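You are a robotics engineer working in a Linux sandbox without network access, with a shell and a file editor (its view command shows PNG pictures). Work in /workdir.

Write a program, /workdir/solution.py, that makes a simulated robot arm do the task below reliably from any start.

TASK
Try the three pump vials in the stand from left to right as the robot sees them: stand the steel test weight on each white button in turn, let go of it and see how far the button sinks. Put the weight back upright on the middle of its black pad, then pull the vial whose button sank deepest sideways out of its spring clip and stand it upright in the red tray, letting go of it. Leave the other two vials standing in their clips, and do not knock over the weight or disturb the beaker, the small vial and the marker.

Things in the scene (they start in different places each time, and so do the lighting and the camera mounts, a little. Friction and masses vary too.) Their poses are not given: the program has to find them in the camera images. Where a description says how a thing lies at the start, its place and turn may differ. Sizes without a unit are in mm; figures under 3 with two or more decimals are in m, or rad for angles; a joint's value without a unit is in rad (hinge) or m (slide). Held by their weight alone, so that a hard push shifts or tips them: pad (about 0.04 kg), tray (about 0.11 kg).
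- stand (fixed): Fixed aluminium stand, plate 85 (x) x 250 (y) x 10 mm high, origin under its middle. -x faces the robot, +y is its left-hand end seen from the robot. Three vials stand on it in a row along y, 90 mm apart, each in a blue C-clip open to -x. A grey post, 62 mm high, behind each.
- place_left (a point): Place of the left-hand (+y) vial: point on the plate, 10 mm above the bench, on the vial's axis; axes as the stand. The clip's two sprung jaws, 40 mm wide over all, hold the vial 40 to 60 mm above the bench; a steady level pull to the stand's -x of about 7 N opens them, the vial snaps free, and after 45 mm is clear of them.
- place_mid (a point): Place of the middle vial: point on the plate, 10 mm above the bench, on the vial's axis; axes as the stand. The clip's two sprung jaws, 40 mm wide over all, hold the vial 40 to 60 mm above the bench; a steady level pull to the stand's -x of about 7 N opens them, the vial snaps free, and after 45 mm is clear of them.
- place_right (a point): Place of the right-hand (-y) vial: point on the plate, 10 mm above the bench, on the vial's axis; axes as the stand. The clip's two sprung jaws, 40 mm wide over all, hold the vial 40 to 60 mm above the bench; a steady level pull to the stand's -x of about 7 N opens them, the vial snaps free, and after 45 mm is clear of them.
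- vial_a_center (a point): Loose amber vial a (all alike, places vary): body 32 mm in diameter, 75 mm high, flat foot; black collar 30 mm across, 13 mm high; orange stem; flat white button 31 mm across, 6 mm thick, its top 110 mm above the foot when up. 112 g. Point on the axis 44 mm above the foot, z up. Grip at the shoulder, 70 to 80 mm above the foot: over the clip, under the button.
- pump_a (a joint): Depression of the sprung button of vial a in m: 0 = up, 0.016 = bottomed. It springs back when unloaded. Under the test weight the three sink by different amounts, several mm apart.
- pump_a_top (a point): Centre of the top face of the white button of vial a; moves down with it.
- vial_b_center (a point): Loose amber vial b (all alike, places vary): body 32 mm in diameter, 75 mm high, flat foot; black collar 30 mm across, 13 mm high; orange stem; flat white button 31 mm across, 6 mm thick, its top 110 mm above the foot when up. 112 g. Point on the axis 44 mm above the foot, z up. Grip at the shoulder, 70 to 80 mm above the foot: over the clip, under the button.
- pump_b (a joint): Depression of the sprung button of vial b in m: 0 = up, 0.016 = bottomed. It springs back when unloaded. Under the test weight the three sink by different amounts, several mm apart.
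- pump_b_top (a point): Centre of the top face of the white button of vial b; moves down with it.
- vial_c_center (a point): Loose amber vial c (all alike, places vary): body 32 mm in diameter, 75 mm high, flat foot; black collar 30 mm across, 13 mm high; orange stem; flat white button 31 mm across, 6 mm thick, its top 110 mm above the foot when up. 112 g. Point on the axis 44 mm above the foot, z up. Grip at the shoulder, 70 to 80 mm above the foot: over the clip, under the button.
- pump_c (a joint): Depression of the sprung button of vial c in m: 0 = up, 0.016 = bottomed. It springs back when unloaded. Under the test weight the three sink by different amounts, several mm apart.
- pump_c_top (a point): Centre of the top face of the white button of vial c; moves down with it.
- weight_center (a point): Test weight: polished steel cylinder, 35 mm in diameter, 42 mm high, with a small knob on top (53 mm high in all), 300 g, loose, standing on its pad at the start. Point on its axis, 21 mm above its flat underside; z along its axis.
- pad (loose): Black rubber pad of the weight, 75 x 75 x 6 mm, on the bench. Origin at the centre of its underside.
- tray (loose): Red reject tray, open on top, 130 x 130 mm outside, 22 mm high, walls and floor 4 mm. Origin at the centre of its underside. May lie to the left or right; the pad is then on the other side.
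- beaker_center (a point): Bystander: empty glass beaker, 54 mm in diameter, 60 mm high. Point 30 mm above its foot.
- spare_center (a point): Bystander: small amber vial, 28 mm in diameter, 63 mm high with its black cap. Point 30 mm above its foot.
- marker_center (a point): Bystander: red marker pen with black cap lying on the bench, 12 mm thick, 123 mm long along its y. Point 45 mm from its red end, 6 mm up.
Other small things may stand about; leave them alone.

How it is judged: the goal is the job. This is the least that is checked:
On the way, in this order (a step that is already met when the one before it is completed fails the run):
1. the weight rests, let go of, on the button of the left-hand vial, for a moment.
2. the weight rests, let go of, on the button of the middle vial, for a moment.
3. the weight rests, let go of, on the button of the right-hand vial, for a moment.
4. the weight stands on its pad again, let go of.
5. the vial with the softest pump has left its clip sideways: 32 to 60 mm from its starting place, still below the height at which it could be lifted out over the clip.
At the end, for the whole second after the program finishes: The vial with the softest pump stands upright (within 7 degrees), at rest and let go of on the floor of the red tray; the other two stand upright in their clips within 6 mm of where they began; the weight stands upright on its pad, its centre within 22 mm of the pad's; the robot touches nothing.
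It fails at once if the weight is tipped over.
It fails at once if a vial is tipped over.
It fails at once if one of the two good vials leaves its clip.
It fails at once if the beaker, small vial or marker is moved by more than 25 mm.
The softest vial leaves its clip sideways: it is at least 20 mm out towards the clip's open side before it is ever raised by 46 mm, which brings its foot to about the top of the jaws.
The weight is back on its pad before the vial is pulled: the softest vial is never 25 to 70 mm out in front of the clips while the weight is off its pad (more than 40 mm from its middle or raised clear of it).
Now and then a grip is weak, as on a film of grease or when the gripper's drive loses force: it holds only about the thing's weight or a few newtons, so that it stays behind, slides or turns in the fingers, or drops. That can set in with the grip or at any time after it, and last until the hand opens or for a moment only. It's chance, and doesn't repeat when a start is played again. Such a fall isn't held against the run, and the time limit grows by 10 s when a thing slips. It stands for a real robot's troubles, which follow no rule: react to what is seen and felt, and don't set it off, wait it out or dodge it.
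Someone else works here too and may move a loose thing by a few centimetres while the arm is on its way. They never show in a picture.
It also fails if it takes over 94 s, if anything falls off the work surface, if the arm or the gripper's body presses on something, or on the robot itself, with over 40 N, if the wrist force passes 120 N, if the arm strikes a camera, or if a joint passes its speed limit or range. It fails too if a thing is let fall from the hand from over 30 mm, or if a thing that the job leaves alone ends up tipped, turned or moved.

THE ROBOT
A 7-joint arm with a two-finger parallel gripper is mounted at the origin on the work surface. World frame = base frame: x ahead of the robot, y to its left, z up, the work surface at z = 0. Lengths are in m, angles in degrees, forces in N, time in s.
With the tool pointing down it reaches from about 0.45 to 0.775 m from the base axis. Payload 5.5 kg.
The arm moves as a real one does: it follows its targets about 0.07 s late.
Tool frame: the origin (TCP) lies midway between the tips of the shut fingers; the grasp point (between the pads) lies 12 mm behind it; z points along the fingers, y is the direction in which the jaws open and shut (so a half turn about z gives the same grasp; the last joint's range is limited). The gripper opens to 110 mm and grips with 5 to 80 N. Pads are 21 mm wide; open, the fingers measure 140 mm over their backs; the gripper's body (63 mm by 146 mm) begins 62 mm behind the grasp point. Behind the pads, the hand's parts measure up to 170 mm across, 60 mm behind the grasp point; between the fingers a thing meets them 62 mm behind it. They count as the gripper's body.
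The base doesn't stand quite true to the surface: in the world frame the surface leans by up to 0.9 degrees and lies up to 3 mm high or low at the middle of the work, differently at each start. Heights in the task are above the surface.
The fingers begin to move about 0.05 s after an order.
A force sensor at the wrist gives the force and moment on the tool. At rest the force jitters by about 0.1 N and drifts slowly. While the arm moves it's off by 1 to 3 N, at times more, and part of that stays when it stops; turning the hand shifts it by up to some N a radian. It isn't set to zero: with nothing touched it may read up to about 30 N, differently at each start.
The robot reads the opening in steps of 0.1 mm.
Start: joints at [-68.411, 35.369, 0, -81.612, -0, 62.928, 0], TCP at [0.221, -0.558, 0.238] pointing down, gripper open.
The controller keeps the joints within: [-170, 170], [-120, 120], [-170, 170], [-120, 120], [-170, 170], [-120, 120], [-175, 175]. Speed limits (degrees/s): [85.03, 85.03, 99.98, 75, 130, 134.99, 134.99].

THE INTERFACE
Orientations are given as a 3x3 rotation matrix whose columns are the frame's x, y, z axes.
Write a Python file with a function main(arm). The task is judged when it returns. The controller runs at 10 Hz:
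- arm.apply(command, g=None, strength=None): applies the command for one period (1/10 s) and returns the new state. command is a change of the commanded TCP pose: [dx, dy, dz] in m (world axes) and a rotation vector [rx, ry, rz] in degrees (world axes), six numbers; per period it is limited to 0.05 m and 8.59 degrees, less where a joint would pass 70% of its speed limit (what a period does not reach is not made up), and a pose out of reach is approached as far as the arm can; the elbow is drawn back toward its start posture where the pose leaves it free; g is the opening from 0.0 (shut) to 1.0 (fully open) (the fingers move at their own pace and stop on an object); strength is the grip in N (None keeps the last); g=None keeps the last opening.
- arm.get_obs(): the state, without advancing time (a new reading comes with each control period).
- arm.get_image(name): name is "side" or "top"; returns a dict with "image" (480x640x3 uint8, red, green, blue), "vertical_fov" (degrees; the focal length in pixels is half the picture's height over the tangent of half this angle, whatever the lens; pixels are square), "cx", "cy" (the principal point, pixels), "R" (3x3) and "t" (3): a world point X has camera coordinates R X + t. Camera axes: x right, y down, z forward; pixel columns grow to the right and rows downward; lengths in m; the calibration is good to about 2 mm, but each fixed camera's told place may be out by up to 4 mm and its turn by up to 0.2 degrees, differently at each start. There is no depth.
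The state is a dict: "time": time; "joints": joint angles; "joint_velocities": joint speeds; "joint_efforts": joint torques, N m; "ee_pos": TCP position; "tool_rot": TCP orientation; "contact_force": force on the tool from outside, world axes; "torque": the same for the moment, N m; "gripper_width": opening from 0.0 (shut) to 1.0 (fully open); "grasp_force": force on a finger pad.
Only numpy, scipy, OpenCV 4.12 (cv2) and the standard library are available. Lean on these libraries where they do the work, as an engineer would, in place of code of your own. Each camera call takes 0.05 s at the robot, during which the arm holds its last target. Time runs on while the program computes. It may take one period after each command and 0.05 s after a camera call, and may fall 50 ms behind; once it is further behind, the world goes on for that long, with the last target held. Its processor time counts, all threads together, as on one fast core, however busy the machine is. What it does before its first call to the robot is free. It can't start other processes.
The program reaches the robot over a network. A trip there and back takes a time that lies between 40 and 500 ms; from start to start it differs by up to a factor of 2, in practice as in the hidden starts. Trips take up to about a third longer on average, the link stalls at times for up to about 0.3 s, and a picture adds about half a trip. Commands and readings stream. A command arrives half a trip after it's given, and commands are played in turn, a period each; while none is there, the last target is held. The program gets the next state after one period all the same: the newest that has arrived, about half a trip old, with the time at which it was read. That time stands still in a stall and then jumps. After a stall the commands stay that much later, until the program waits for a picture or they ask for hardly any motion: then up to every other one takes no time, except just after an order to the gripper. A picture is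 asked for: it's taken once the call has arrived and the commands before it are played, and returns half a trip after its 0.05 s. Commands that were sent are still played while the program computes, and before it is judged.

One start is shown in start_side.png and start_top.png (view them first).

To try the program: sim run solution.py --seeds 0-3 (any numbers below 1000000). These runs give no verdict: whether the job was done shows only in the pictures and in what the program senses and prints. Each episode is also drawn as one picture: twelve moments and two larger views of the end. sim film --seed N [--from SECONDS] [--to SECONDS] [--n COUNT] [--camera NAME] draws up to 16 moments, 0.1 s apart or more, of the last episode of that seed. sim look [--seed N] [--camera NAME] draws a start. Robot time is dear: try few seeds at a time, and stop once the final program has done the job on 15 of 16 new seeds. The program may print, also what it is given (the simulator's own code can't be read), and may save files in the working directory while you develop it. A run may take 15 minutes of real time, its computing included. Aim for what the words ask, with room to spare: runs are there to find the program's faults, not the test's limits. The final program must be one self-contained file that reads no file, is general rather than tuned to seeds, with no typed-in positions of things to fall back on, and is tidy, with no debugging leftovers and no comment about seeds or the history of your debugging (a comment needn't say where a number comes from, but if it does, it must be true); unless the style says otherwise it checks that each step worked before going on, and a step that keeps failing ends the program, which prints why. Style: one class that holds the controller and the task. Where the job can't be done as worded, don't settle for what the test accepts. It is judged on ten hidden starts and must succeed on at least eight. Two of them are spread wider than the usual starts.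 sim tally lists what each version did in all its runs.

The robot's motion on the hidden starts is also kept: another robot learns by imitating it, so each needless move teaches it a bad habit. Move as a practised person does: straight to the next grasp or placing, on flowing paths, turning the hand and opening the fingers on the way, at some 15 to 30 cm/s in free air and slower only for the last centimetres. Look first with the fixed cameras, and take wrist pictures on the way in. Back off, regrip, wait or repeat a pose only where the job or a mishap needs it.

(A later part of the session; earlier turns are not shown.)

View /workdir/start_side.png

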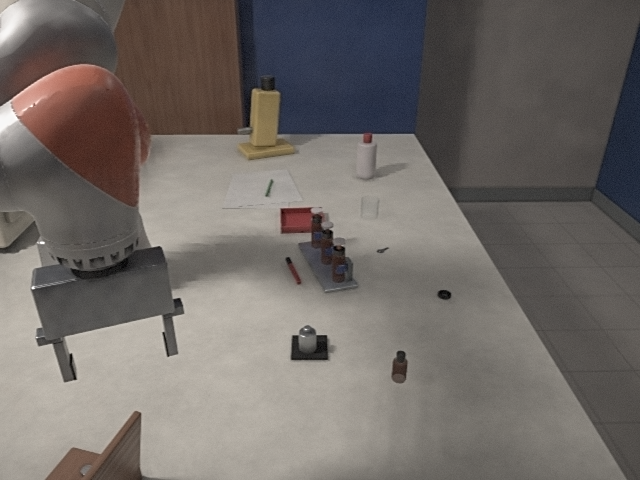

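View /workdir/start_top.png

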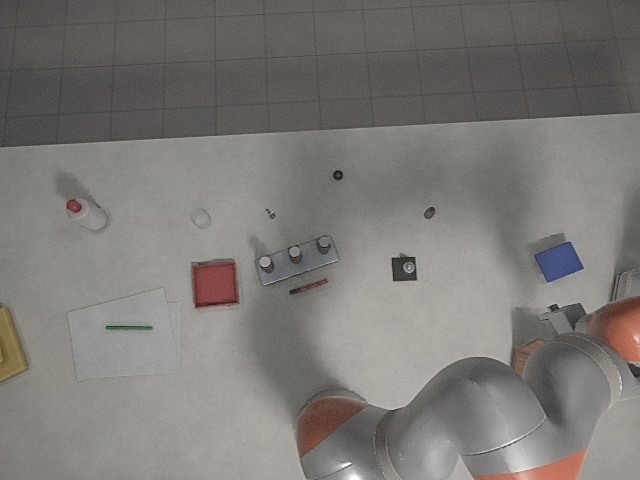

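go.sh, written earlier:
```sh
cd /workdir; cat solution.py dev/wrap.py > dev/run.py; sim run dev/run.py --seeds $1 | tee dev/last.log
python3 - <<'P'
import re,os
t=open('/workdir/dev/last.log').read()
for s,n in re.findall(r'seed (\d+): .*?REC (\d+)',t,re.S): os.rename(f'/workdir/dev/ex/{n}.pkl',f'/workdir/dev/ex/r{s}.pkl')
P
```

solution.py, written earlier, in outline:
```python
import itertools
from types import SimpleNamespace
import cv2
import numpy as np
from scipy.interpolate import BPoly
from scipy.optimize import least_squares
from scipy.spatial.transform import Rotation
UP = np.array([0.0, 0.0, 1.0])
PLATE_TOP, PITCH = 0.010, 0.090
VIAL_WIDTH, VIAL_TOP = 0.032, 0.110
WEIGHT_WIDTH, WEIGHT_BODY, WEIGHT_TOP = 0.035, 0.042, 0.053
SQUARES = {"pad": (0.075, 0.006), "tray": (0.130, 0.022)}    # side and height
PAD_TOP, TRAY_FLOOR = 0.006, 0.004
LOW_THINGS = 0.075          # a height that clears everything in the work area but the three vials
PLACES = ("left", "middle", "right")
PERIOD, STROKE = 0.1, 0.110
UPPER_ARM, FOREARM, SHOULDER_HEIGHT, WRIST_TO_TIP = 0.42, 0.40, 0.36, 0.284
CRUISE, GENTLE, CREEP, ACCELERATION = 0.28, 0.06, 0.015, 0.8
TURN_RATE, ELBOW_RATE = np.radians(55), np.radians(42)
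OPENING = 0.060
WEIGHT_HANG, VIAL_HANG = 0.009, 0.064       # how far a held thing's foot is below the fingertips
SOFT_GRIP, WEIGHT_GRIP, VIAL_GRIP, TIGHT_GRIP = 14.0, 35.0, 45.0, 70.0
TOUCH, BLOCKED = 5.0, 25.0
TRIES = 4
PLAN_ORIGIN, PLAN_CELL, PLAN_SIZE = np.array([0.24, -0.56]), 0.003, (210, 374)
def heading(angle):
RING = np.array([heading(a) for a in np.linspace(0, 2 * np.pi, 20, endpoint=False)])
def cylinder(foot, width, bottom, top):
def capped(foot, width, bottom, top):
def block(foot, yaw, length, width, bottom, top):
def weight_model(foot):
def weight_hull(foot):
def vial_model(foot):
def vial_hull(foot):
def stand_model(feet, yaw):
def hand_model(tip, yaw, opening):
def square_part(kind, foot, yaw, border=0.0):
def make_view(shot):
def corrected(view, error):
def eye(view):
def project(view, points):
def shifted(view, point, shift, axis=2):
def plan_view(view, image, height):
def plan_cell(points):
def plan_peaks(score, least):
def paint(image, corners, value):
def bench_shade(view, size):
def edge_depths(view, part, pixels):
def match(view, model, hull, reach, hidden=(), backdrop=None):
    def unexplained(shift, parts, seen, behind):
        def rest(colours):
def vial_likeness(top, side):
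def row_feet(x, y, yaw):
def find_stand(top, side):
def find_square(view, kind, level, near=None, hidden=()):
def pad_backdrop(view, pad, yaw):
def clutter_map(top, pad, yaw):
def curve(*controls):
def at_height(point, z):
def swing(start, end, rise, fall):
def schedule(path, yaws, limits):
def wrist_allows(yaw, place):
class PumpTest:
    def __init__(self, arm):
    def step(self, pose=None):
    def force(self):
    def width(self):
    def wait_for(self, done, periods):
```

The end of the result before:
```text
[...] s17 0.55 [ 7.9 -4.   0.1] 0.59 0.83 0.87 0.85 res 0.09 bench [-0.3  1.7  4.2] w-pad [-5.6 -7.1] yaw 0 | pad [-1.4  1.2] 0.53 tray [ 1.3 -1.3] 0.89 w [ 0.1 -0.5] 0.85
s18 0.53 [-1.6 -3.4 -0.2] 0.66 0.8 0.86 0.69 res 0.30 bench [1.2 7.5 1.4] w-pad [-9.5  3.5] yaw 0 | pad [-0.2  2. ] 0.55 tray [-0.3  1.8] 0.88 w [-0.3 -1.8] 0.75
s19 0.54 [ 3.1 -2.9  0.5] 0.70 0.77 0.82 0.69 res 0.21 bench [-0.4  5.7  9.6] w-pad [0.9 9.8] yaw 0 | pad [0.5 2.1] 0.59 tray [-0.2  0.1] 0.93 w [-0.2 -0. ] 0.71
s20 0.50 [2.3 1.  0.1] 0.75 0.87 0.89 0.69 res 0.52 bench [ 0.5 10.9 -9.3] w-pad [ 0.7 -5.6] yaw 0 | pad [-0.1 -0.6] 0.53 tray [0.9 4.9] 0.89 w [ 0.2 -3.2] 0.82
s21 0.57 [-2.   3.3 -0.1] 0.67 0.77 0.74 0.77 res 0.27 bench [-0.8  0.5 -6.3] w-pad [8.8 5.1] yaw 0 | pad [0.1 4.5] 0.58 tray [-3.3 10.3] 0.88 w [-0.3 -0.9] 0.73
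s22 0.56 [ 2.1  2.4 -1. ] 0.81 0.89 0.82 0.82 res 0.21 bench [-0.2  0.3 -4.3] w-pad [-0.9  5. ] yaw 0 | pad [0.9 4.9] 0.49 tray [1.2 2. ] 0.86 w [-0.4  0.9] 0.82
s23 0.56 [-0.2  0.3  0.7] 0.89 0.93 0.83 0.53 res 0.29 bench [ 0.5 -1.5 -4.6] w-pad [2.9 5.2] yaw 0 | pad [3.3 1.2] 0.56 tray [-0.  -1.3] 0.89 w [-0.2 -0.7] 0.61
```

```bash
cd /workdir; bash dev/go.sh 0-3
```

```text
seed 0: ran (29.32 s, 1.18 s of it while the program computed)
  peaks (forces smoothed over 0.04 s; joint_speed as a share of its limit): {'wrist_N': 29.95, 'joint_speed': 0.45}
  printed:
    [array([  0.6 ,   0.  , -11.57]), array([  0.59,   0.  , -11.6 ])]
    [array([ 0.76, -0.  , -4.01]), array([ 0.76, -0.  , -3.99])]
    [array([ 0.79,  0.  , -6.78]), array([ 0.89,  0.  , -6.82])]
    The buttons sank 11.6, 4.0, 6.8 mm from left to right: the left pump is the softest.
    [ 0.55362107 -0.32563458  0.00304519] [ 0.55222447 -0.32118091  0.00304519]
    REC 02388946
seed 1: ran (31.19 s, 1.69 s of it while the program computed)
  peaks (forces smoothed over 0.04 s; joint_speed as a share of its limit): {'wrist_N': 29.65, 'joint_speed': 0.37}
  printed:
    [array([-0.11,  0.  , -4.66]), array([-0.13, -0.  , -4.68])]
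    [array([-0.1 , -0.  , -7.57]), array([-0.06, -0.  , -7.64])]
    [array([  0.94,   0.  , -11.43]), array([  1.05,   0.  , -11.62])]
    The buttons sank 4.7, 7.6, 11.5 mm from left to right: the right pump is the softest.
    [ 0.51078339 -0.32391538  0.00366478] [ 0.51056628 -0.32264975  0.00366478]
    REC 04584088
seed 2: ran (29.75 s, 0.99 s of it while the program computed)
  peaks (forces smoothed over 0.04 s; joint_speed as a share of its limit): {'wrist_N': 30.92, 'joint_speed': 0.34}; upsets: ['tray was moved 19 mm at 23.7 s']
  printed:
    [array([ 0.5 , -0.  , -6.51]), array([ 0.38, -0.  , -6.48])]
    [array([ 0.07, -0.  , -3.81]), array([ 0.06, -0.  , -3.83])]
    [array([  0.23,   0.  , -11.65]), array([  0.19,   0.  , -11.69])]
    The buttons sank 6.5, 3.8, 11.7 mm from left to right: the right pump is the softest.
    [0.49216696 0.18885298 0.00647612] [0.49197817 0.19249121 0.00647612]
    The tray has been moved by 17 mm.
    REC 05678981
seed 3: ran (31.9 s, 1.47 s of it while the program computed)
  peaks (forces smoothed over 0.04 s; joint_speed as a share of its limit): {'wrist_N': 31.76, 'joint_speed': 0.35}; upsets: ['tray was moved 25 mm at 7.6 s']
  printed:
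    [array([-0.43,  0.  , -8.02]), array([-0.44,  0.  , -8.06])]
    [array([ -0.94,  -0.  , -12.93]), array([ -0.93,  -0.  , -12.86])]
    [array([-0.94,  0.  , -5.12]), array([-0.97,  0.  , -5.1 ])]
    The buttons sank 8.0, 12.9, 5.1 mm from left to right: the middle pump is the softest.
    None [ 0.46678816 -0.30526782  0.00508082]
    The tray has been moved by 26 mm.
    REC 02880357
seed 0 drawn, picture: /workdir/pics/film_29_0.png
seed 1 drawn, picture: /workdir/pics/film_29_1.png
seed 2 drawn, picture: /workdir/pics/film_29_2.png
seed 3 drawn, picture: /workdir/pics/film_29_3.png
4 run
```

View /workdir/pics/film_29_3.png

```bash
cd /workdir; cat > dev/log.py <<'E'
import sys,pickle,numpy as np,cv2
sys.path.insert(0,'.'); from solution import *
np.set_printoptions(precision=1,suppress=True,linewidth=200)
ev=pickle.load(open('dev/ex/r%s.pkl'%sys.argv[1],'rb')); t0,t1=map(float,sys.argv[2:4])
p=ev[0][1]['ee_pos'].copy(); f0=ev[0][1]['contact_force']; T=[]; o=ev[0][1]
for e in ev:
    if e[0]=='cmd':
        p=p+e[1][:3]; o=e[4]
        if t0<=o['time']<=t1: print('%.2f'%o['time'],p*1e3,'v%.0f'%(np.linalg.norm(e[1][:3])*1e3),'g%.0f/%.0f'%(e[2]*110,e[3]),'| z%.1f w%.1f f%.1f'%(o['ee_pos'][2]*1e3,o['gripper_width']*110,o['grasp_force']),o['contact_force']-f0)
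    elif e[0]=='img':
        if t0<=o['time']<=t1: print('   picture',e[1])
        v=make_view(e[2]); u=np.clip(project(v,p-.01*UP).astype(int),55,[585,425])
        t=cv2.resize(np.clip(v.image[u[1]-50:u[1]+50,u[0]-50:u[0]+50]*1.3,0,255).astype('u1'),None,fx=3.2,fy=3.2,interpolation=cv2.INTER_CUBIC); cv2.putText(t,'%.1f'%o['time'],(5,20),0,.7,(0,255,0),2); T.append(t)
T=T[2:]; n=(len(T)+5)//6; T+=[T[0]*0]*6
cv2.imwrite('dev/v.png',np.vstack([np.hstack(T[i*6:i*6+6]) for i in range(n)])[:,:,::-1])
E
python3 dev/log.py 3 0 40
```

View /workdir/dev/v.png

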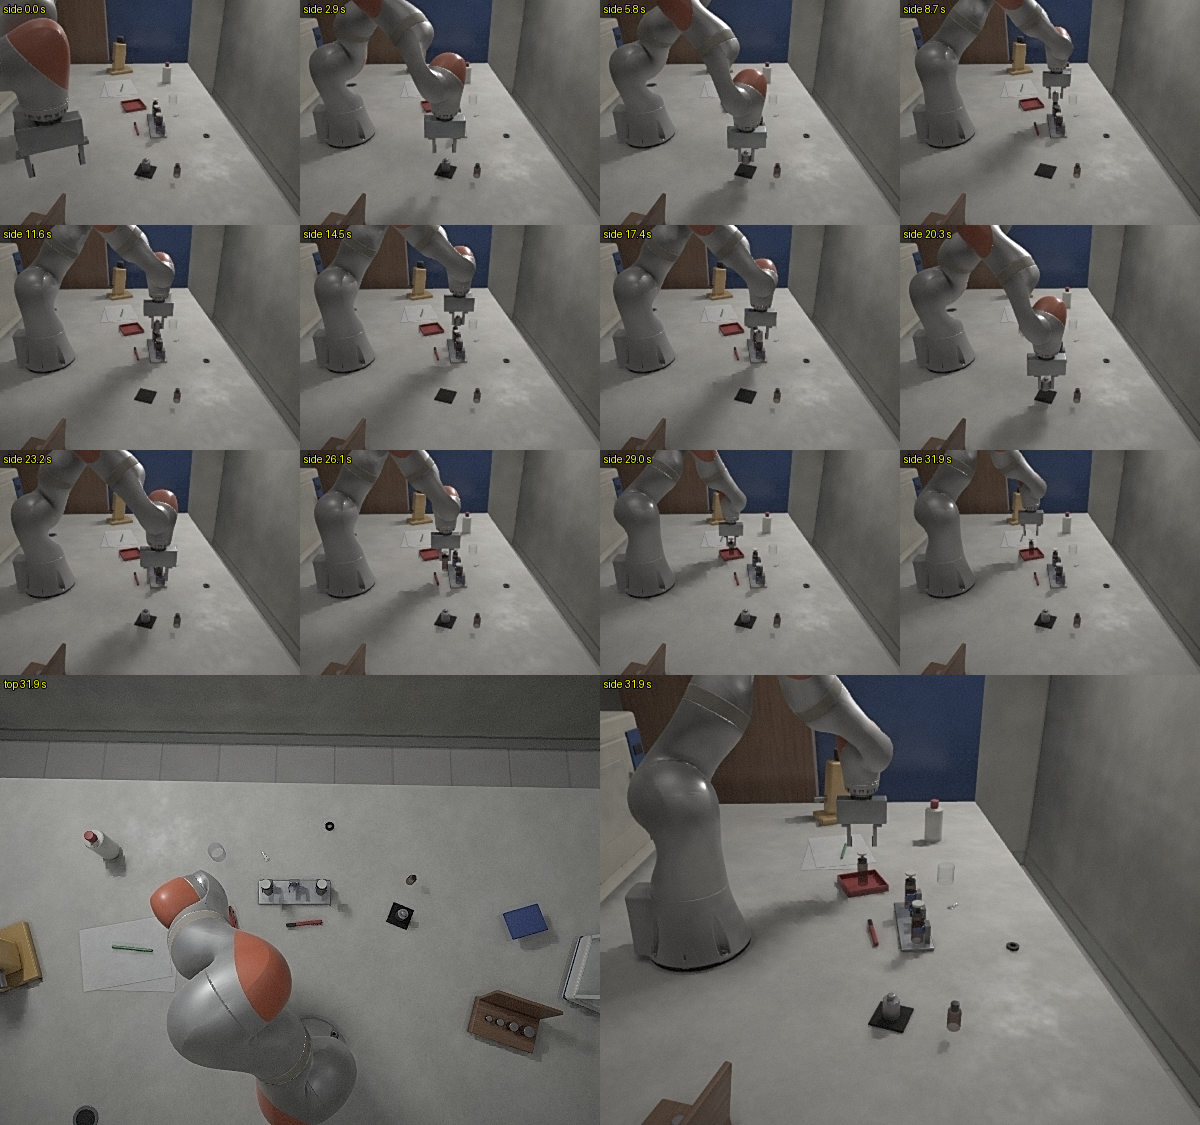

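```text
   picture top
   picture side
1.20 [ 223.9 -556.3  236.5] v4 g60/35 | z237.5 w110.0 f0.0 [ 0.1 -0.  -0. ]
1.31 [ 233.  -551.2  233.6] v11 g60/35 | z237.4 w109.4 f0.0 [-0.9 -0.5  0.4]
1.40 [ 248.  -542.3  228.6] v18 g60/35 | z236.7 w84.2 f0.0 [ 0.2 -0.4 -0.2]
1.50 [ 268.3 -529.5  221.5] v25 g60/35 | z234.7 w63.1 f0.0 [-1.9 -0.7 -0.9]
1.61 [ 289.2 -514.9  213.8] v27 g60/35 | z230.0 w60.3 f0.0 [-2.5 -2.   2.4]
1.70 [ 309.4 -499.5  205.8] v27 g60/35 | z224.2 w60.1 f0.0 [ 0.6 -0.4  2. ]
1.80 [ 328.9 -483.2  197.7] v27 g60/35 | z216.7 w60.0 f0.0 [ 0.5 -1.2 -0.3]
1.91 [ 347.7 -466.2  189.3] v27 g60/35 | z208.2 w60.0 f0.0 [ 0.5 -1.8 -1.2]
2.00 [ 365.5 -448.4  180.6] v27 g60/35 | z200.8 w60.0 f0.0 [-0.5  0.5  1.1]
2.10 [ 382.5 -429.9  171.6] v27 g60/35 | z192.5 w60.0 f0.0 [-1.6 -0.5  0.6]
2.19 [ 398.6 -410.8  162.3] v27 g60/35 | z184.6 w60.0 f0.0 [-0.3  0.1 -1.6]
2.27 [ 413.8 -391.2  152.5] v27 g60/35 | z177.3 w60.0 f0.0 [ 2.2  0.6 -0.7]
2.40 [ 427.9 -371.1  142.2] v27 g60/35 | z165.8 w60.0 f0.0 [-0.1 -1.2  2.9]
2.50 [ 441.  -350.7  131. ] v27 g60/35 | z156.2 w60.0 f0.0 [-0.3 -1.8 -0.4]
2.59 [ 452.8 -330.5  118.7] v26 g60/35 | z147.0 w60.0 f0.0 [ 1.6 -1.  -2.7]
2.70 [ 461.4 -314.4  107.1] v22 g60/35 | z135.2 w60.0 f0.0 [ 1.4  0.3 -1.9]
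2.80 [ 466.2 -304.6   97.8] v14 g60/35 | z123.4 w60.0 f0.0 [ 0.8 -0.5 -0.9]
2.90 [ 468.2 -300.5   92. ] v7 g60/35 | z111.5 w60.0 f0.0 [-0.7  0.8 -2.4]
2.98 [ 469.2 -298.4   86.8] v6 g60/35 | z102.9 w60.0 f0.0 [ 0.4  0.4 -0.9]
3.09 [ 469.3 -298.2   83.3] v3 g60/35 | z94.7 w60.0 f0.0 [-1.8 -0.2 -0.9]
3.19 [ 469.3 -298.2   83.3] v0 g60/35 | z89.2 w60.0 f0.0 [-0.5 -0.2 -0.8]
   picture side
4.15 [ 468.5 -298.6   80.5] v3 g60/35 | z83.3 w60.0 f0.0 [-0.1 -0.3 -0.3]
4.26 [ 468.  -298.8   71.3] v9 g60/35 | z83.3 w60.0 f0.0 [ 0.4 -0.2  0.8]
4.35 [ 467.9 -298.8   55.9] v15 g60/35 | z81.3 w60.0 f0.0 [-0.4 -0.7  1.5]
4.46 [ 467.9 -298.8   39. ] v17 g60/35 | z73.6 w60.0 f0.0 [-1.5  0.5 -0.4]
4.54 [ 467.9 -298.8   28.1] v11 g60/35 | z64.2 w60.0 f0.0 [-0.4  0.7  0.7]
4.66 [ 467.9 -298.8   22.3] v6 g60/35 | z45.5 w60.0 f0.0 [ 1.  -0.3 -0.4]
4.77 [ 467.9 -298.8   17. ] v5 g60/35 | z31.4 w60.0 f0.0 [-0.8 -0.1 -2.6]
4.87 [ 467.9 -298.8   14.1] v3 g60/35 | z24.0 w60.0 f0.0 [-0.1  0.7 -1. ]
4.96 [ 467.9 -298.8   14.1] v0 g0/35 | z19.0 w60.0 f0.0 [-0.  -0.1 -0.9]
5.05 [ 467.9 -298.8   14.1] v0 g0/35 | z15.4 w60.0 f0.0 [ 0.3 -0.6 -0.7]
5.15 [ 467.9 -298.8   14.1] v0 g0/35 | z14.0 w45.8 f0.0 [ 0.2 -0.2 -0.4]
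5.25 [ 467.9 -298.8   14.1] v0 g0/35 | z14.0 w34.3 f34.9 [-0.2 -0.1 -1.1]
5.36 [ 467.9 -298.8   18. ] v4 g0/35 | z14.0 w34.3 f34.9 [-0.1 -0.1 -1.4]
5.46 [ 467.9 -298.8   29.6] v12 g0/35 | z14.0 w34.3 f34.9 [ 0.2 -0.3 -2.3]
5.55 [ 467.9 -298.8   48.9] v19 g0/35 | z16.1 w34.3 f34.9 [ 0.8 -0.5 -4.4]
5.66 [ 467.9 -298.8   68.7] v20 g0/35 | z25.0 w34.3 f34.9 [ 0.4 -0.6 -4.6]
5.74 [ 469.4 -296.5   81.8] v13 g0/35 | z38.2 w34.3 f34.9 [-0.5  0.9 -3.6]
5.87 [ 477.  -284.5   94.2] v19 g0/35 | z62.6 w34.3 f34.9 [-0.9  0.8 -1. ]
5.96 [ 488.6 -264.5  106.2] v26 g0/35 | z76.8 w34.3 f34.9 [-0.3 -1.2 -2.7]
6.07 [ 500.6 -241.9  116.3] v28 g0/35 | z90.5 w34.3 f34.9 [-1.5 -4.2 -2.8]
6.15 [ 511.6 -218.2  125. ] v28 g0/35 | z100.6 w34.3 f34.9 [-1.  -2.3 -3.9]
6.27 [ 521.7 -193.7  132.6] v28 g0/35 | z113.2 w34.3 f34.9 [-1.   1.4 -2.8]
6.36 [ 530.7 -168.6  139.5] v28 g0/35 | z121.6 w34.3 f34.9 [ 0.5  1.7 -3.8]
6.47 [ 538.5 -142.9  145.8] v28 g0/35 | z130.2 w34.3 f34.9 [ 0.4 -1.7 -3.5]
6.57 [ 545.  -116.8  151.5] v28 g0/35 | z137.4 w34.3 f34.9 [ 0.1  0.3 -2.7]
6.65 [550.3 -90.3 156.7] v28 g0/35 | z142.8 w34.3 f34.9 [ 0.9  1.6 -4.5]
6.76 [554.4 -63.4 161.5] v28 g0/35 | z149.2 w34.3 f34.9 [ 1.6  1.4 -2.7]
6.83 [557.1 -36.3 165.7] v28 g0/35 | z153.3 w34.3 f34.9 [-0.   0.1 -4.4]
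6.97 [558.5  -9.1 169.3] v28 g0/35 | z160.0 w34.3 f34.9 [ 1.2  1.4 -3.5]
7.07 [558.6  18.3 172.4] v28 g0/35 | z164.3 w34.3 f34.9 [ 1.2 -1.1 -2.4]
7.16 [557.3  45.7 174.7] v28 g0/35 | z167.9 w34.3 f34.9 [ 0.1 -1.  -4.4]
7.27 [554.7  73.1 175.9] v28 g0/35 | z171.4 w34.3 f34.9 [ 0.5 -0.3 -4.1]
7.32 [550.8 100.4 175.6] v28 g0/35 | z172.7 w34.3 f34.9 [-0.2 -0.9 -2.8]
7.46 [545.9 125.2 172.7] v25 g0/35 | z175.3 w34.3 f34.9 [-0.1  3.2 -2.7]
7.56 [542.1 141.6 166.3] v18 g0/35 | z175.8 w34.3 f34.9 [ 2.2 -7.9 -3.5]
7.66 [540.8 146.6 156.3] v11 g0/35 | z175.0 w34.3 f34.9 [-1.2 -1.  -3. ]
7.76 [540.8 146.6 142.6] v14 g0/35 | z171.6 w34.3 f34.9 [-1.2  2.  -2.2]
7.84 [540.8 146.6 135. ] v8 g0/35 | z166.2 w34.3 f34.9 [-2.   2.2 -1.4]
7.96 [540.8 146.6 129.1] v6 g0/35 | z154.3 w34.3 f34.9 [-0.8  1.4 -1.5]
8.07 [540.8 146.6 125.4] v4 g0/35 | z141.3 w34.3 f34.9 [ 0.3 -0.3 -4.5]
8.16 [540.8 146.6 125.4] v0 g0/35 | z134.2 w34.3 f34.9 [-0.4 -0.6 -3.9]
8.27 [540.8 146.6 125.4] v0 g0/35 | z128.3 w34.3 f34.9 [-0.3  0.2 -1.6]
8.36 [540.8 146.6 125.4] v0 g0/35 | z125.6 w34.3 f34.9 [ 0.6 -0.2 -1.6]
8.45 [540.8 146.6 125.4] v0 g60/35 | z125.4 w34.3 f34.9 [ 0.  -0.3 -0.8]
8.57 [540.8 146.6 125.4] v0 g60/35 | z125.4 w34.3 f34.9 [-0.1 -0.3 -0.9]
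8.66 [540.8 146.6 125.4] v0 g60/35 | z125.4 w37.3 f0.0 [-0.2 -0.3 -0.3]
8.76 [540.8 146.6 125.4] v0 g60/35 | z125.4 w56.6 f0.0 [-0.  -0.2 -0.3]
8.87 [540.8 146.6 125.4] v0 g60/35 | z125.4 w59.7 f0.0 [-0.  -0.3 -0.4]
8.95 [540.8 146.6 125.4] v0 g60/35 | z125.4 w60.0 f0.0 [-0.2 -0.3 -0.2]
   picture side
9.40 [540.8 146.6 125.4] v0 g60/35 | z125.4 w60.0 f0.0 [-0.1 -0.3 -0.2]
   picture side
9.78 [540.8 146.6 122.4] v3 g60/35 | z125.4 w60.0 f0.0 [-0.1 -0.3 -0.2]
9.90 [540.8 146.6 119.4] v3 g60/35 | z125.2 w60.0 f0.0 [ 0.1 -0.5  1.1]
10.00 [540.8 146.6 119.4] v0 g0/35 | z122.8 w60.0 f0.0 [-0.1 -0.3 -0.5]
10.07 [540.8 146.6 119.4] v0 g0/35 | z120.8 w60.0 f0.0 [ 0.5  0.5 -0.4]
10.18 [540.8 146.6 119.4] v0 g0/35 | z119.4 w45.8 f0.0 [-0.1 -0.3 -0.4]
10.30 [540.8 146.6 119.4] v0 g0/35 | z119.4 w34.3 f34.9 [-0.1 -0.5 -0.1]
10.40 [540.8 146.6 123.2] v4 g0/35 | z119.4 w34.3 f34.9 [-0.1 -0.5 -0.2]
10.48 [540.8 146.6 134.7] v12 g0/35 | z119.4 w34.3 f34.9 [-0.  -0.4 -0.8]
10.57 [540.8 146.6 151.6] v17 g0/35 | z121.4 w34.3 f34.9 [ 0.  -0.1 -2.3]
10.69 [541.1 143.6 163.5] v12 g0/35 | z131.2 w34.3 f34.9 [-0.1 -0.1 -5.4]
10.78 [542.3 128.7 172.5] v17 g0/35 | z143.6 w34.3 f34.9 [-0.6  0.3 -5.9]
10.89 [543.3 104.  176.8] v25 g0/35 | z159.8 w34.3 f34.9 [-0.5  3.4 -3.5]
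11.00 [543.2  78.3 174.9] v26 g0/35 | z170.3 w34.3 f34.9 [ 1.1  3.8 -1.9]
11.08 [542.5  61.5 167.4] v18 g0/35 | z175.1 w34.3 f34.9 [-0.5  1.8 -3.8]
11.18 [542.2  56.6 156.5] v12 g0/35 | z175.5 w34.3 f34.9 [ 0.8  0.8 -2.9]
11.29 [542.2  56.6 142.6] v14 g0/35 | z169.6 w34.3 f34.9 [-1.4 -4.2 -2.8]
11.40 [542.2  56.6 135.1] v8 g0/35 | z158.7 w34.3 f34.9 [-0.1 -1.9 -3.3]
11.48 [542.2  56.6 129.2] v6 g0/35 | z147.9 w34.3 f34.9 [-0.7  0.1 -4.7]
11.58 [542.2  56.6 125.6] v4 g0/35 | z137.9 w34.3 f34.9 [-0.2  0.3 -3.4]
11.69 [542.2  56.6 125.6] v0 g0/35 | z130.9 w34.3 f34.9 [ 0.4  0.3 -4.1]
11.79 [542.2  56.6 125.6] v0 g0/35 | z126.6 w34.3 f34.9 [-0.5 -0.1 -4.7]
11.90 [542.2  56.6 125.6] v0 g60/35 | z125.5 w34.3 f34.9 [ 0.1 -0.2 -3.2]
11.99 [542.2  56.6 125.6] v0 g60/35 | z125.5 w34.3 f34.9 [ 0.1 -0.1 -3.2]
12.07 [542.2  56.6 125.6] v0 g60/35 | z125.6 w48.2 f0.0 [ 0.1 -0.3 -0.3]
12.20 [542.2  56.6 125.6] v0 g60/35 | z125.6 w59.1 f0.0 [-0.1 -0.2 -0.5]
12.28 [542.2  56.6 125.6] v0 g60/35 | z125.6 w59.8 f0.0 [ 0.1 -0.1 -0.4]
   picture side
12.76 [542.2  56.6 125.6] v0 g60/35 | z125.6 w60.0 f0.0 [-0.1 -0.1 -0.3]
   picture side
13.22 [542.2  56.6 122.7] v3 g60/35 | z125.6 w60.0 f0.0 [ 0.  -0.3 -0.3]
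13.32 [542.2  56.6 117.6] v5 g60/35 | z125.4 w60.0 f0.0 [-0.3 -0.5  1. ]
13.42 [542.2  56.6 114.7] v3 g60/35 | z123.0 w60.0 f0.0 [-0.3 -0.5  1.1]
13.52 [542.2  56.6 114.7] v0 g0/35 | z118.4 w60.0 f0.0 [ 0.  -0.6 -1.7]
13.62 [542.2  56.6 114.7] v0 g0/35 | z115.2 w60.0 f0.0 [-0.  -0.7 -1.9]
13.71 [542.2  56.6 114.7] v0 g0/35 | z114.7 w37.2 f0.0 [ 0.1 -0.2 -0.3]
13.82 [542.2  56.6 114.7] v0 g0/35 | z114.7 w34.3 f34.9 [ 0.1 -0.3 -0. ]
13.92 [542.2  56.6 118.6] v4 g0/35 | z114.7 w34.3 f34.9 [ 0.  -0.1 -0.1]
14.02 [542.2  56.6 130.1] v12 g0/35 | z114.7 w34.3 f34.9 [ 0.2 -0.1 -0.6]
14.12 [542.2  56.6 147. ] v17 g0/35 | z117.1 w34.3 f34.9 [-0.4  0.  -2.7]
14.22 [542.5  53.4 159.2] v13 g0/35 | z126.6 w34.3 f34.9 [ 0.2 -1.3 -5.6]
14.32 [543.7  38.2 169. ] v18 g0/35 | z141.7 w34.3 f34.9 [ 0.2  1.1 -2.2]
14.43 [544.7  13.3 174.5] v26 g0/35 | z155.4 w34.3 f34.9 [-0.2  3.9 -2. ]
14.51 [544.6 -12.  173.8] v25 g0/35 | z164.4 w34.3 f34.9 [-0.7  2.  -3.2]
14.61 [543.9 -28.6 167.2] v18 g0/35 | z171.9 w34.3 f34.9 [-0.1 -0.9 -2.7]
14.71 [543.6 -33.4 156.6] v12 g0/35 | z174.1 w34.3 f34.9 [-0.5  0.2 -2.3]
14.81 [543.6 -33.4 142.9] v14 g0/35 | z170.2 w34.3 f34.9 [ 0.6 -1.2 -2.2]
14.92 [543.6 -33.4 135.3] v8 g0/35 | z160.6 w34.3 f34.9 [-0.8 -2.4 -3.4]
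14.93 [543.6 -33.4 129.4] v6 g0/35 | z158.7 w34.3 f34.9 [-1.2 -2.9 -1.4]
14.93 [543.6 -33.4 125.8] v4 g0/35 | z158.7 w34.3 f34.9 [-1.2 -2.9 -1.4]
15.22 [543.6 -33.4 125.8] v0 g0/35 | z135.1 w34.3 f34.9 [-0.1 -0.2 -3.4]
15.31 [543.6 -33.4 125.8] v0 g0/35 | z134.0 w34.3 f34.9 [-0.3 -0.3 -1.4]
15.42 [543.6 -33.4 125.8] v0 g0/35 | z128.7 w34.3 f34.9 [ 0.3  0.4 -3.9]
15.52 [543.6 -33.4 125.8] v0 g0/35 | z125.9 w34.3 f34.9 [ 0.4 -0.1 -4.2]
15.62 [543.6 -33.4 125.8] v0 g60/35 | z125.7 w34.3 f34.9 [ 0.2 -0.1 -3.2]
15.72 [543.6 -33.4 125.8] v0 g60/35 | z125.7 w34.3 f34.9 [ 0.3 -0.2 -3.3]
15.82 [543.6 -33.4 125.8] v0 g60/35 | z125.7 w39.1 f0.0 [ 0.1 -0.1 -0.2]
15.92 [543.6 -33.4 125.8] v0 g60/35 | z125.8 w57.1 f0.0 [ 0.1 -0.2 -0.3]
16.00 [543.6 -33.4 125.8] v0 g60/35 | z125.8 w59.5 f0.0 [ 0.2 -0.2 -0.1]
16.12 [543.6 -33.4 125.8] v0 g60/35 | z125.8 w60.0 f0.0 [ 0.1 -0.2 -0.1]
   picture side
16.63 [543.6 -33.4 125.8] v0 g60/35 | z125.8 w60.0 f0.0 [ 0.1 -0.2 -0.2]
   picture side
17.06 [543.6 -33.4 124.2] v2 g60/35 | z125.8 w60.0 f0.0 [ 0.1 -0.2 -0.2]
17.17 [543.6 -33.4 122.7] v2 g60/35 | z125.7 w60.0 f0.0 [ 0.3  0.  -0.2]
17.26 [543.6 -33.4 122.7] v0 g0/35 | z124.5 w60.0 f0.0 [ 0.1 -0.4 -1.1]
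17.36 [543.6 -33.4 122.7] v0 g0/35 | z123.3 w60.0 f0.0 [ 0.2 -0.4 -0.3]
17.47 [543.6 -33.4 122.7] v0 g0/35 | z122.7 w40.2 f0.0 [-0.1 -0.1 -0.2]
17.54 [543.6 -33.4 122.7] v0 g0/35 | z122.7 w34.3 f34.9 [-0.1 -0.  -0.1]
17.66 [543.6 -33.4 126.5] v4 g0/35 | z122.7 w34.3 f34.9 [-0.1 -0.1 -0.2]
17.74 [543.6 -33.4 137.9] v11 g0/35 | z122.7 w34.3 f34.9 [-0.2  0.2 -0.2]
17.85 [543.6 -33.4 154.3] v16 g0/35 | z124.7 w34.3 f34.9 [-0.6  0.8 -2. ]
17.96 [543.6 -35.7 164.5] v10 g0/35 | z133.4 w34.3 f34.9 [-0.3 -0.3 -4.7]
18.04 [543.2 -48.8 169.7] v14 g0/35 | z145.2 w34.3 f34.9 [-0.2 -0.9 -3.4]
18.16 [541.8 -70.7 170.1] v22 g0/35 | z160.5 w34.3 f34.9 [ 0.4 -0.4 -2.1]
18.25 [538.9 -97.5 167. ] v27 g0/35 | z167.2 w34.3 f34.9 [ 1.6  1.8 -3.2]
18.35 [ 534.7 -124.   161.9] v27 g0/35 | z169.9 w34.3 f34.9 [ 0.6  2.1 -2.4]
18.46 [ 529.2 -150.   155.5] v27 g0/35 | z168.1 w34.3 f34.9 [ 0.3  1.6 -2.9]
18.57 [ 522.6 -175.4  148.3] v27 g0/35 | z163.3 w34.3 f34.9 [ 1.7  0.4 -2.2]
18.64 [ 514.9 -200.3  140.1] v27 g0/35 | z158.9 w34.3 f34.9 [ 0.2  0.2 -2.4]
18.75 [ 506.1 -224.5  131. ] v27 g0/35 | z151.5 w34.3 f34.9 [-0.6  0.7 -4.4]
18.87 [ 496.3 -247.9  120.9] v27 g0/35 | z142.4 w34.3 f34.9 [-0.4  0.2 -2.4]
18.96 [ 485.8 -270.3  109.5] v27 g0/35 | z134.4 w34.3 f34.9 [ 1.7  1.1 -1.7]
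19.06 [ 476.7 -287.8   98.1] v23 g0/35 | z124.7 w34.3 f34.9 [ 1.  -0.2 -2.5]
19.14 [ 470.8 -298.3   88.8] v15 g0/35 | z115.7 w34.3 f34.9 [ 1.4 -0.2 -5.3]
19.27 [ 468.2 -302.8   82.9] v8 g0/35 | z101.4 w34.3 f34.9 [-1.3 -2.6 -2.7]
19.36 [ 467.  -305.    77.6] v6 g0/35 | z92.4 w34.3 f34.9 [-0.3 -2.9 -3.2]
19.46 [ 466.8 -305.3   74.1] v4 g0/35 | z85.0 w34.3 f34.9 [-0.3 -0.8 -3.8]
   picture side
19.86 [ 466.8 -305.3   70.4] v4 g0/14 | z74.0 w34.3 f34.9 [ 0.3 -0.  -3. ]
19.97 [ 466.8 -305.3   59.9] v10 g0/14 | z73.6 w34.6 f13.9 [-0.3 -0.1 -1.4]
20.06 [ 466.8 -305.3   48.4] v12 g0/14 | z70.4 w34.6 f13.9 [-0.1  0.2 -0.6]
20.17 [ 466.8 -305.3   36.8] v12 g0/14 | z60.7 w34.6 f13.9 [-0.3 -0.4 -3.6]
20.24 [ 466.8 -305.3   25.3] v12 g0/14 | z52.7 w34.6 f13.9 [ 0.2 -0.6 -3.2]
20.36 [ 466.8 -305.3   18.4] v7 g0/14 | z39.2 w34.6 f13.9 [-0.5  0.4 -3.3]
20.46 [ 466.8 -305.3   16.7] v2 g0/14 | z27.8 w34.6 f13.9 [ 0.1 -1.  -4.8]
20.56 [ 466.8 -305.3   15.2] v1 g0/14 | z19.9 w34.6 f13.9 [ 0.9 -0.2 -4.9]
20.67 [ 466.8 -305.3   13.8] v1 g0/14 | z16.8 w34.6 f13.9 [-0.  -0.6 -3.4]
20.74 [ 466.8 -305.3   12.3] v1 g0/14 | z15.7 w34.6 f13.9 [-0.5 -0.6 -3.1]
20.85 [ 466.8 -305.3   10.9] v1 g0/14 | z14.1 w34.6 f13.9 [ 0.1 -0.4 -3.2]
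20.94 [ 466.8 -305.3    9.4] v1 g0/14 | z12.9 w34.6 f13.9 [ 0.5  0.  -2.8]
21.06 [ 466.8 -305.3    8. ] v1 g0/14 | z11.2 w34.6 f13.9 [-0.1 -0.1 -3.4]
21.15 [ 466.8 -305.3    6.8] v1 g0/14 | z10.0 w34.6 f13.9 [-4.8  2.3 21.8]
21.27 [ 466.8 -305.3    6.8] v0 g0/14 | z8.9 w34.6 f14.0 [-7.5  2.5 30.6]
21.34 [ 466.8 -305.3    6.8] v0 g60/14 | z8.0 w34.6 f14.0 [-7.9  1.4 30.5]
21.46 [ 466.8 -305.3    6.8] v0 g60/14 | z7.4 w34.6 f14.0 [-8.   1.2 31. ]
21.56 [ 466.8 -305.3    6.8] v0 g60/14 | z6.9 w51.8 f0.0 [ 0.1  0.  -0.2]
   picture side
22.02 [ 466.8 -305.3   10.6] v4 g60/14 | z6.8 w60.0 f0.0 [ 0.2 -0.2 -0.2]
22.11 [ 466.8 -305.3   21.7] v11 g60/14 | z7.0 w60.0 f0.0 [ 0.4 -0.7 -1.7]
22.20 [ 466.8 -305.3   40.3] v19 g60/14 | z9.9 w60.0 f0.0 [ 0.   0.1 -3.4]
22.31 [ 466.8 -305.3   61.9] v22 g60/14 | z20.6 w60.0 f0.0 [-1.7  0.2 -2.9]
22.38 [ 466.9 -305.    76.5] v15 g60/14 | z33.1 w60.0 f0.0 [-1.9  1.6  0.9]
22.49 [ 471.5 -297.3   88. ] v14 g60/14 | z53.7 w60.0 f0.0 [-1.4  1.   1.9]
22.58 [ 480.9 -280.6   99. ] v22 g60/14 | z69.8 w60.0 f0.0 [ 0.  -1.   1.2]
22.71 [ 492.3 -258.3  108.8] v27 g60/14 | z85.6 w60.0 f0.0 [-1.4 -4.2  0.8]
22.80 [ 502.9 -234.8  116.7] v27 g60/14 | z95.7 w60.0 f0.0 [-1.3 -3.4 -0.1]
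22.92 [ 512.6 -210.4  123.4] v27 g60/14 | z107.5 w60.0 f0.0 [-0.2  0.6  2. ]
23.02 [ 521.2 -185.5  129.3] v27 g60/14 | z115.5 w60.0 f0.0 [ 1.6 -0.2 -0.7]
23.12 [ 528.6 -160.   134.4] v27 g60/14 | z122.0 w60.0 f0.0 [ 0.5 -0.2 -0.4]
23.21 [ 534.8 -134.1  138.8] v27 g60/14 | z127.6 w60.0 f0.0 [ 0.6 -0.5  1.1]
23.30 [ 539.8 -107.9  142.6] v27 g60/14 | z132.4 w60.0 f0.0 [ 2.8  2.9 -0.1]
23.42 [543.5 -81.3 145.7] v27 g60/14 | z137.5 w60.0 f0.0 [ 1.9 -1.4 -0.4]
23.51 [545.9 -54.5 148.1] v27 g60/14 | z141.2 w60.0 f0.0 [-0.3 -0.8 -0.4]
23.61 [546.9 -27.5 149.5] v27 g60/14 | z144.6 w60.0 f0.0 [ 0.7 -0.1  0.1]
23.68 [546.7  -0.5 149.6] v27 g60/14 | z146.6 w60.0 f0.0 [-0.1 -1.3  0.3]
23.79 [545.1  25.9 147.6] v27 g60/14 | z148.8 w60.0 f0.0 [ 1.5  1.  -1.1]
23.91 [543.1  46.  142.5] v21 g60/14 | z149.6 w60.0 f0.0 [1.3 1.6 1.2]
24.00 [541.8  55.9 134.1] v13 g60/14 | z148.5 w60.0 f0.0 [ 1.   0.5 -1. ]
24.10 [541.7  56.6 121.1] v13 g60/14 | z144.9 w60.0 f0.0 [0.6 1.6 0.3]
24.22 [541.7  56.6 102.3] v19 g60/14 | z136.6 w60.0 f0.0 [0.6 3.1 1.4]
24.30 [541.7  56.6  88.8] v14 g60/14 | z127.2 w60.0 f0.0 [0.  0.8 0.2]
24.41 [541.7  56.6  81.9] v7 g60/14 | z109.6 w60.0 f0.0 [ 0.   0.7 -0.3]
24.51 [541.7  56.6  76.1] v6 g60/14 | z93.9 w60.0 f0.0 [-0.4 -0.3 -0. ]
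24.62 [541.7  56.6  72.6] v3 g60/14 | z83.9 w60.0 f0.0 [ 0.5  0.1 -0.1]
24.72 [541.7  56.6  72.6] v0 g0/45 | z77.8 w60.0 f0.0 [ 0.8 -0.7 -0.6]
24.81 [541.7  56.6  72.6] v0 g0/45 | z73.9 w60.0 f0.0 [ 0.4 -0.1 -0.9]
24.90 [541.7  56.6  72.6] v0 g0/45 | z72.6 w45.8 f0.0 [ 0.2 -0.  -0.4]
25.01 [541.7  56.6  72.6] v0 g0/45 | z72.6 w30.9 f45.0 [ 1.5  0.1 -1.2]
25.12 [538.2  56.6  72.8] v4 g0/45 | z72.6 w30.9 f45.0 [ 1.4  0.1 -1.5]
25.21 [532.4  56.5  73. ] v6 g0/45 | z72.6 w30.9 f45.0 [ 2.1 -0.  -1.5]
25.28 [526.6  56.4  73.2] v6 g0/45 | z72.7 w30.9 f45.0 [ 6.2  0.1 -1.5]
25.42 [520.8  56.3  73.5] v6 g0/45 | z73.1 w30.9 f45.0 [ 4.6  0.7 -1.1]
25.51 [514.6  56.2  73.7] v6 g0/45 | z73.2 w30.9 f45.0 [-1.  -0.9 -1.3]
25.60 [502.4  56.   74.2] v12 g0/45 | z73.3 w30.9 f45.0 [ 0.5 -0.1 -1. ]
25.72 [489.8  55.8  75.4] v13 g0/45 | z73.6 w30.9 f45.0 [ 1.8 -0.4 -1.3]
25.81 [481.6  55.7  85.4] v13 g0/45 | z74.0 w30.9 f45.0 [ 1.5  0.5 -0.6]
25.92 [477.5  55.6 105.1] v20 g0/45 | z75.1 w30.9 f45.0 [-0.5 -0.5 -3.8]
26.01 [476.7  55.6 122.1] v17 g0/45 | z81.6 w30.9 f45.0 [ 0.   1.  -4.7]
26.12 [476.7  59.6 133. ] v12 g0/45 | z99.1 w30.9 f45.0 [-1.4  1.5 -1.7]
26.21 [476.4  75.1 142. ] v18 g0/45 | z115.6 w30.9 f45.0 [ 1.  -0.5 -1.1]
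26.31 [474.9  99.2 148.6] v25 g0/45 | z128.9 w30.9 f45.0 [ 1.4 -2.2 -0.9]
26.41 [471.8 125.8 152.7] v27 g0/45 | z138.6 w30.9 f45.0 [ 2.  -2.7 -1.7]
26.52 [467.2 152.3 155. ] v27 g0/45 | z146.6 w30.9 f45.0 [-1.7 -2.5 -0.4]
26.61 [461.2 178.7 155.8] v27 g0/45 | z151.2 w30.9 f45.0 [ 1.  -1.7 -0.8]
26.72 [453.7 204.7 155.4] v27 g0/45 | z154.3 w30.9 f45.0 [ 0.2 -0.3 -0.6]
26.81 [444.8 230.1 153.6] v27 g0/45 | z155.5 w30.9 f45.0 [ 2.6 -0.2 -0.7]
26.89 [434.7 254.7 150. ] v27 g0/45 | z155.6 w30.9 f45.0 [ 1.9 -0.1 -2. ]
27.01 [426.  273.4 144.9] v21 g0/45 | z154.3 w30.9 f45.0 [ 1.2 -1.3 -1.1]
27.10 [420.2 284.7 139.4] v14 g0/45 | z151.6 w30.9 f45.0 [ 1.9 -0.2 -3. ]
27.21 [417.6 289.7 135.1] v7 g0/45 | z146.8 w30.9 f45.0 [-0.9  1.2 -2.2]
27.32 [416.2 292.3 130.2] v6 g0/45 | z141.0 w30.9 f45.0 [-1.7  2.9 -2. ]
27.42 [416.  292.6 126.7] v4 g0/45 | z136.3 w30.9 f45.0 [ 0.1  1.3 -1.5]
   picture side
27.82 [414.4 296.1 126.5] v4 g0/14 | z126.6 w30.9 f45.0 [ 0.2 -0.4 -1.4]
27.92 [410.  305.4 123.4] v11 g0/14 | z126.7 w31.4 f14.0 [ 0.3 -0.9 -1.3]
28.02 [406.6 312.6 114.8] v12 g0/14 | z126.5 w31.4 f14.0 [ 0.6 -2.  -1.1]
28.13 [405.2 315.6 103.4] v12 g0/14 | z123.9 w31.4 f14.0 [ 0.9 -0.  -0.6]
28.23 [405.  316.   91.6] v12 g0/14 | z117.3 w31.4 f14.0 [-0.4  0.3 -2.1]
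28.33 [405.  316.   79.7] v12 g0/14 | z105.9 w31.4 f14.0 [-0.7  1.9  0.1]
28.43 [405.  316.   70.8] v9 g0/14 | z94.1 w31.4 f14.0 [ 0.8  0.2 -0.7]
28.53 [405.  316.   68.5] v2 g0/14 | z82.3 w31.4 f14.0 [-0.   0.1 -2.9]
28.62 [405. 316.  67.] v1 g0/14 | z73.6 w31.4 f14.0 [ 0.6 -0.1 -3.8]
28.73 [405.  316.   65.5] v1 g0/14 | z69.1 w31.4 f14.0 [ 0.1  0.2 -1.9]
28.82 [405. 316.  64.] v1 g0/14 | z67.4 w31.4 f14.0 [-0.1  0.2 -1.6]
28.90 [405.  316.   62.6] v1 g0/14 | z66.3 w31.4 f14.0 [ 0.4  0.3 -1.4]
29.02 [405.  316.   61.1] v1 g0/14 | z65.0 w31.4 f14.1 [ 0.3 -3.4 30.3]
29.12 [405.  316.   61.1] v0 g0/14 | z63.8 w31.4 f14.1 [-1.9 -3.5 30.3]
29.23 [405.  316.   61.1] v0 g60/14 | z62.3 w31.5 f14.1 [-1.6 -2.4 30. ]
29.32 [405.  316.   61.1] v0 g60/14 | z61.8 w31.5 f14.1 [-1.6 -2.4 31.4]
29.43 [405.  316.   61.1] v0 g60/14 | z61.2 w49.9 f0.0 [ 0.3 -0.  -0.1]
29.53 [405.  316.   64.5] v3 g60/14 | z61.1 w58.8 f0.0 [ 0.2 -0.1 -0.1]
29.62 [405.  316.   74.4] v10 g60/14 | z61.1 w59.8 f0.0 [ 0.5  0.  -0.7]
29.73 [405. 316.  91.] v17 g60/14 | z63.2 w60.0 f0.0 [ 0.4  0.4 -1.5]
29.82 [405.  316.  109.4] v18 g60/14 | z70.6 w60.0 f0.0 [ 0.2 -0.1 -2.7]
29.92 [405.  316.  121.2] v12 g60/14 | z83.2 w60.0 f0.0 [ 3.1 -1.2 -0.5]
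30.03 [405.  316.  127.5] v6 g60/14 | z103.8 w60.0 f0.0 [0.7 0.5 2.6]
30.12 [405.  316.  132.9] v5 g60/14 | z116.7 w60.0 f0.0 [ 1.  -0.5  1.6]
30.23 [405.  316.  136.1] v3 g60/14 | z125.1 w60.0 f0.0 [-0.1 -0.7  0.8]
   picture side
```

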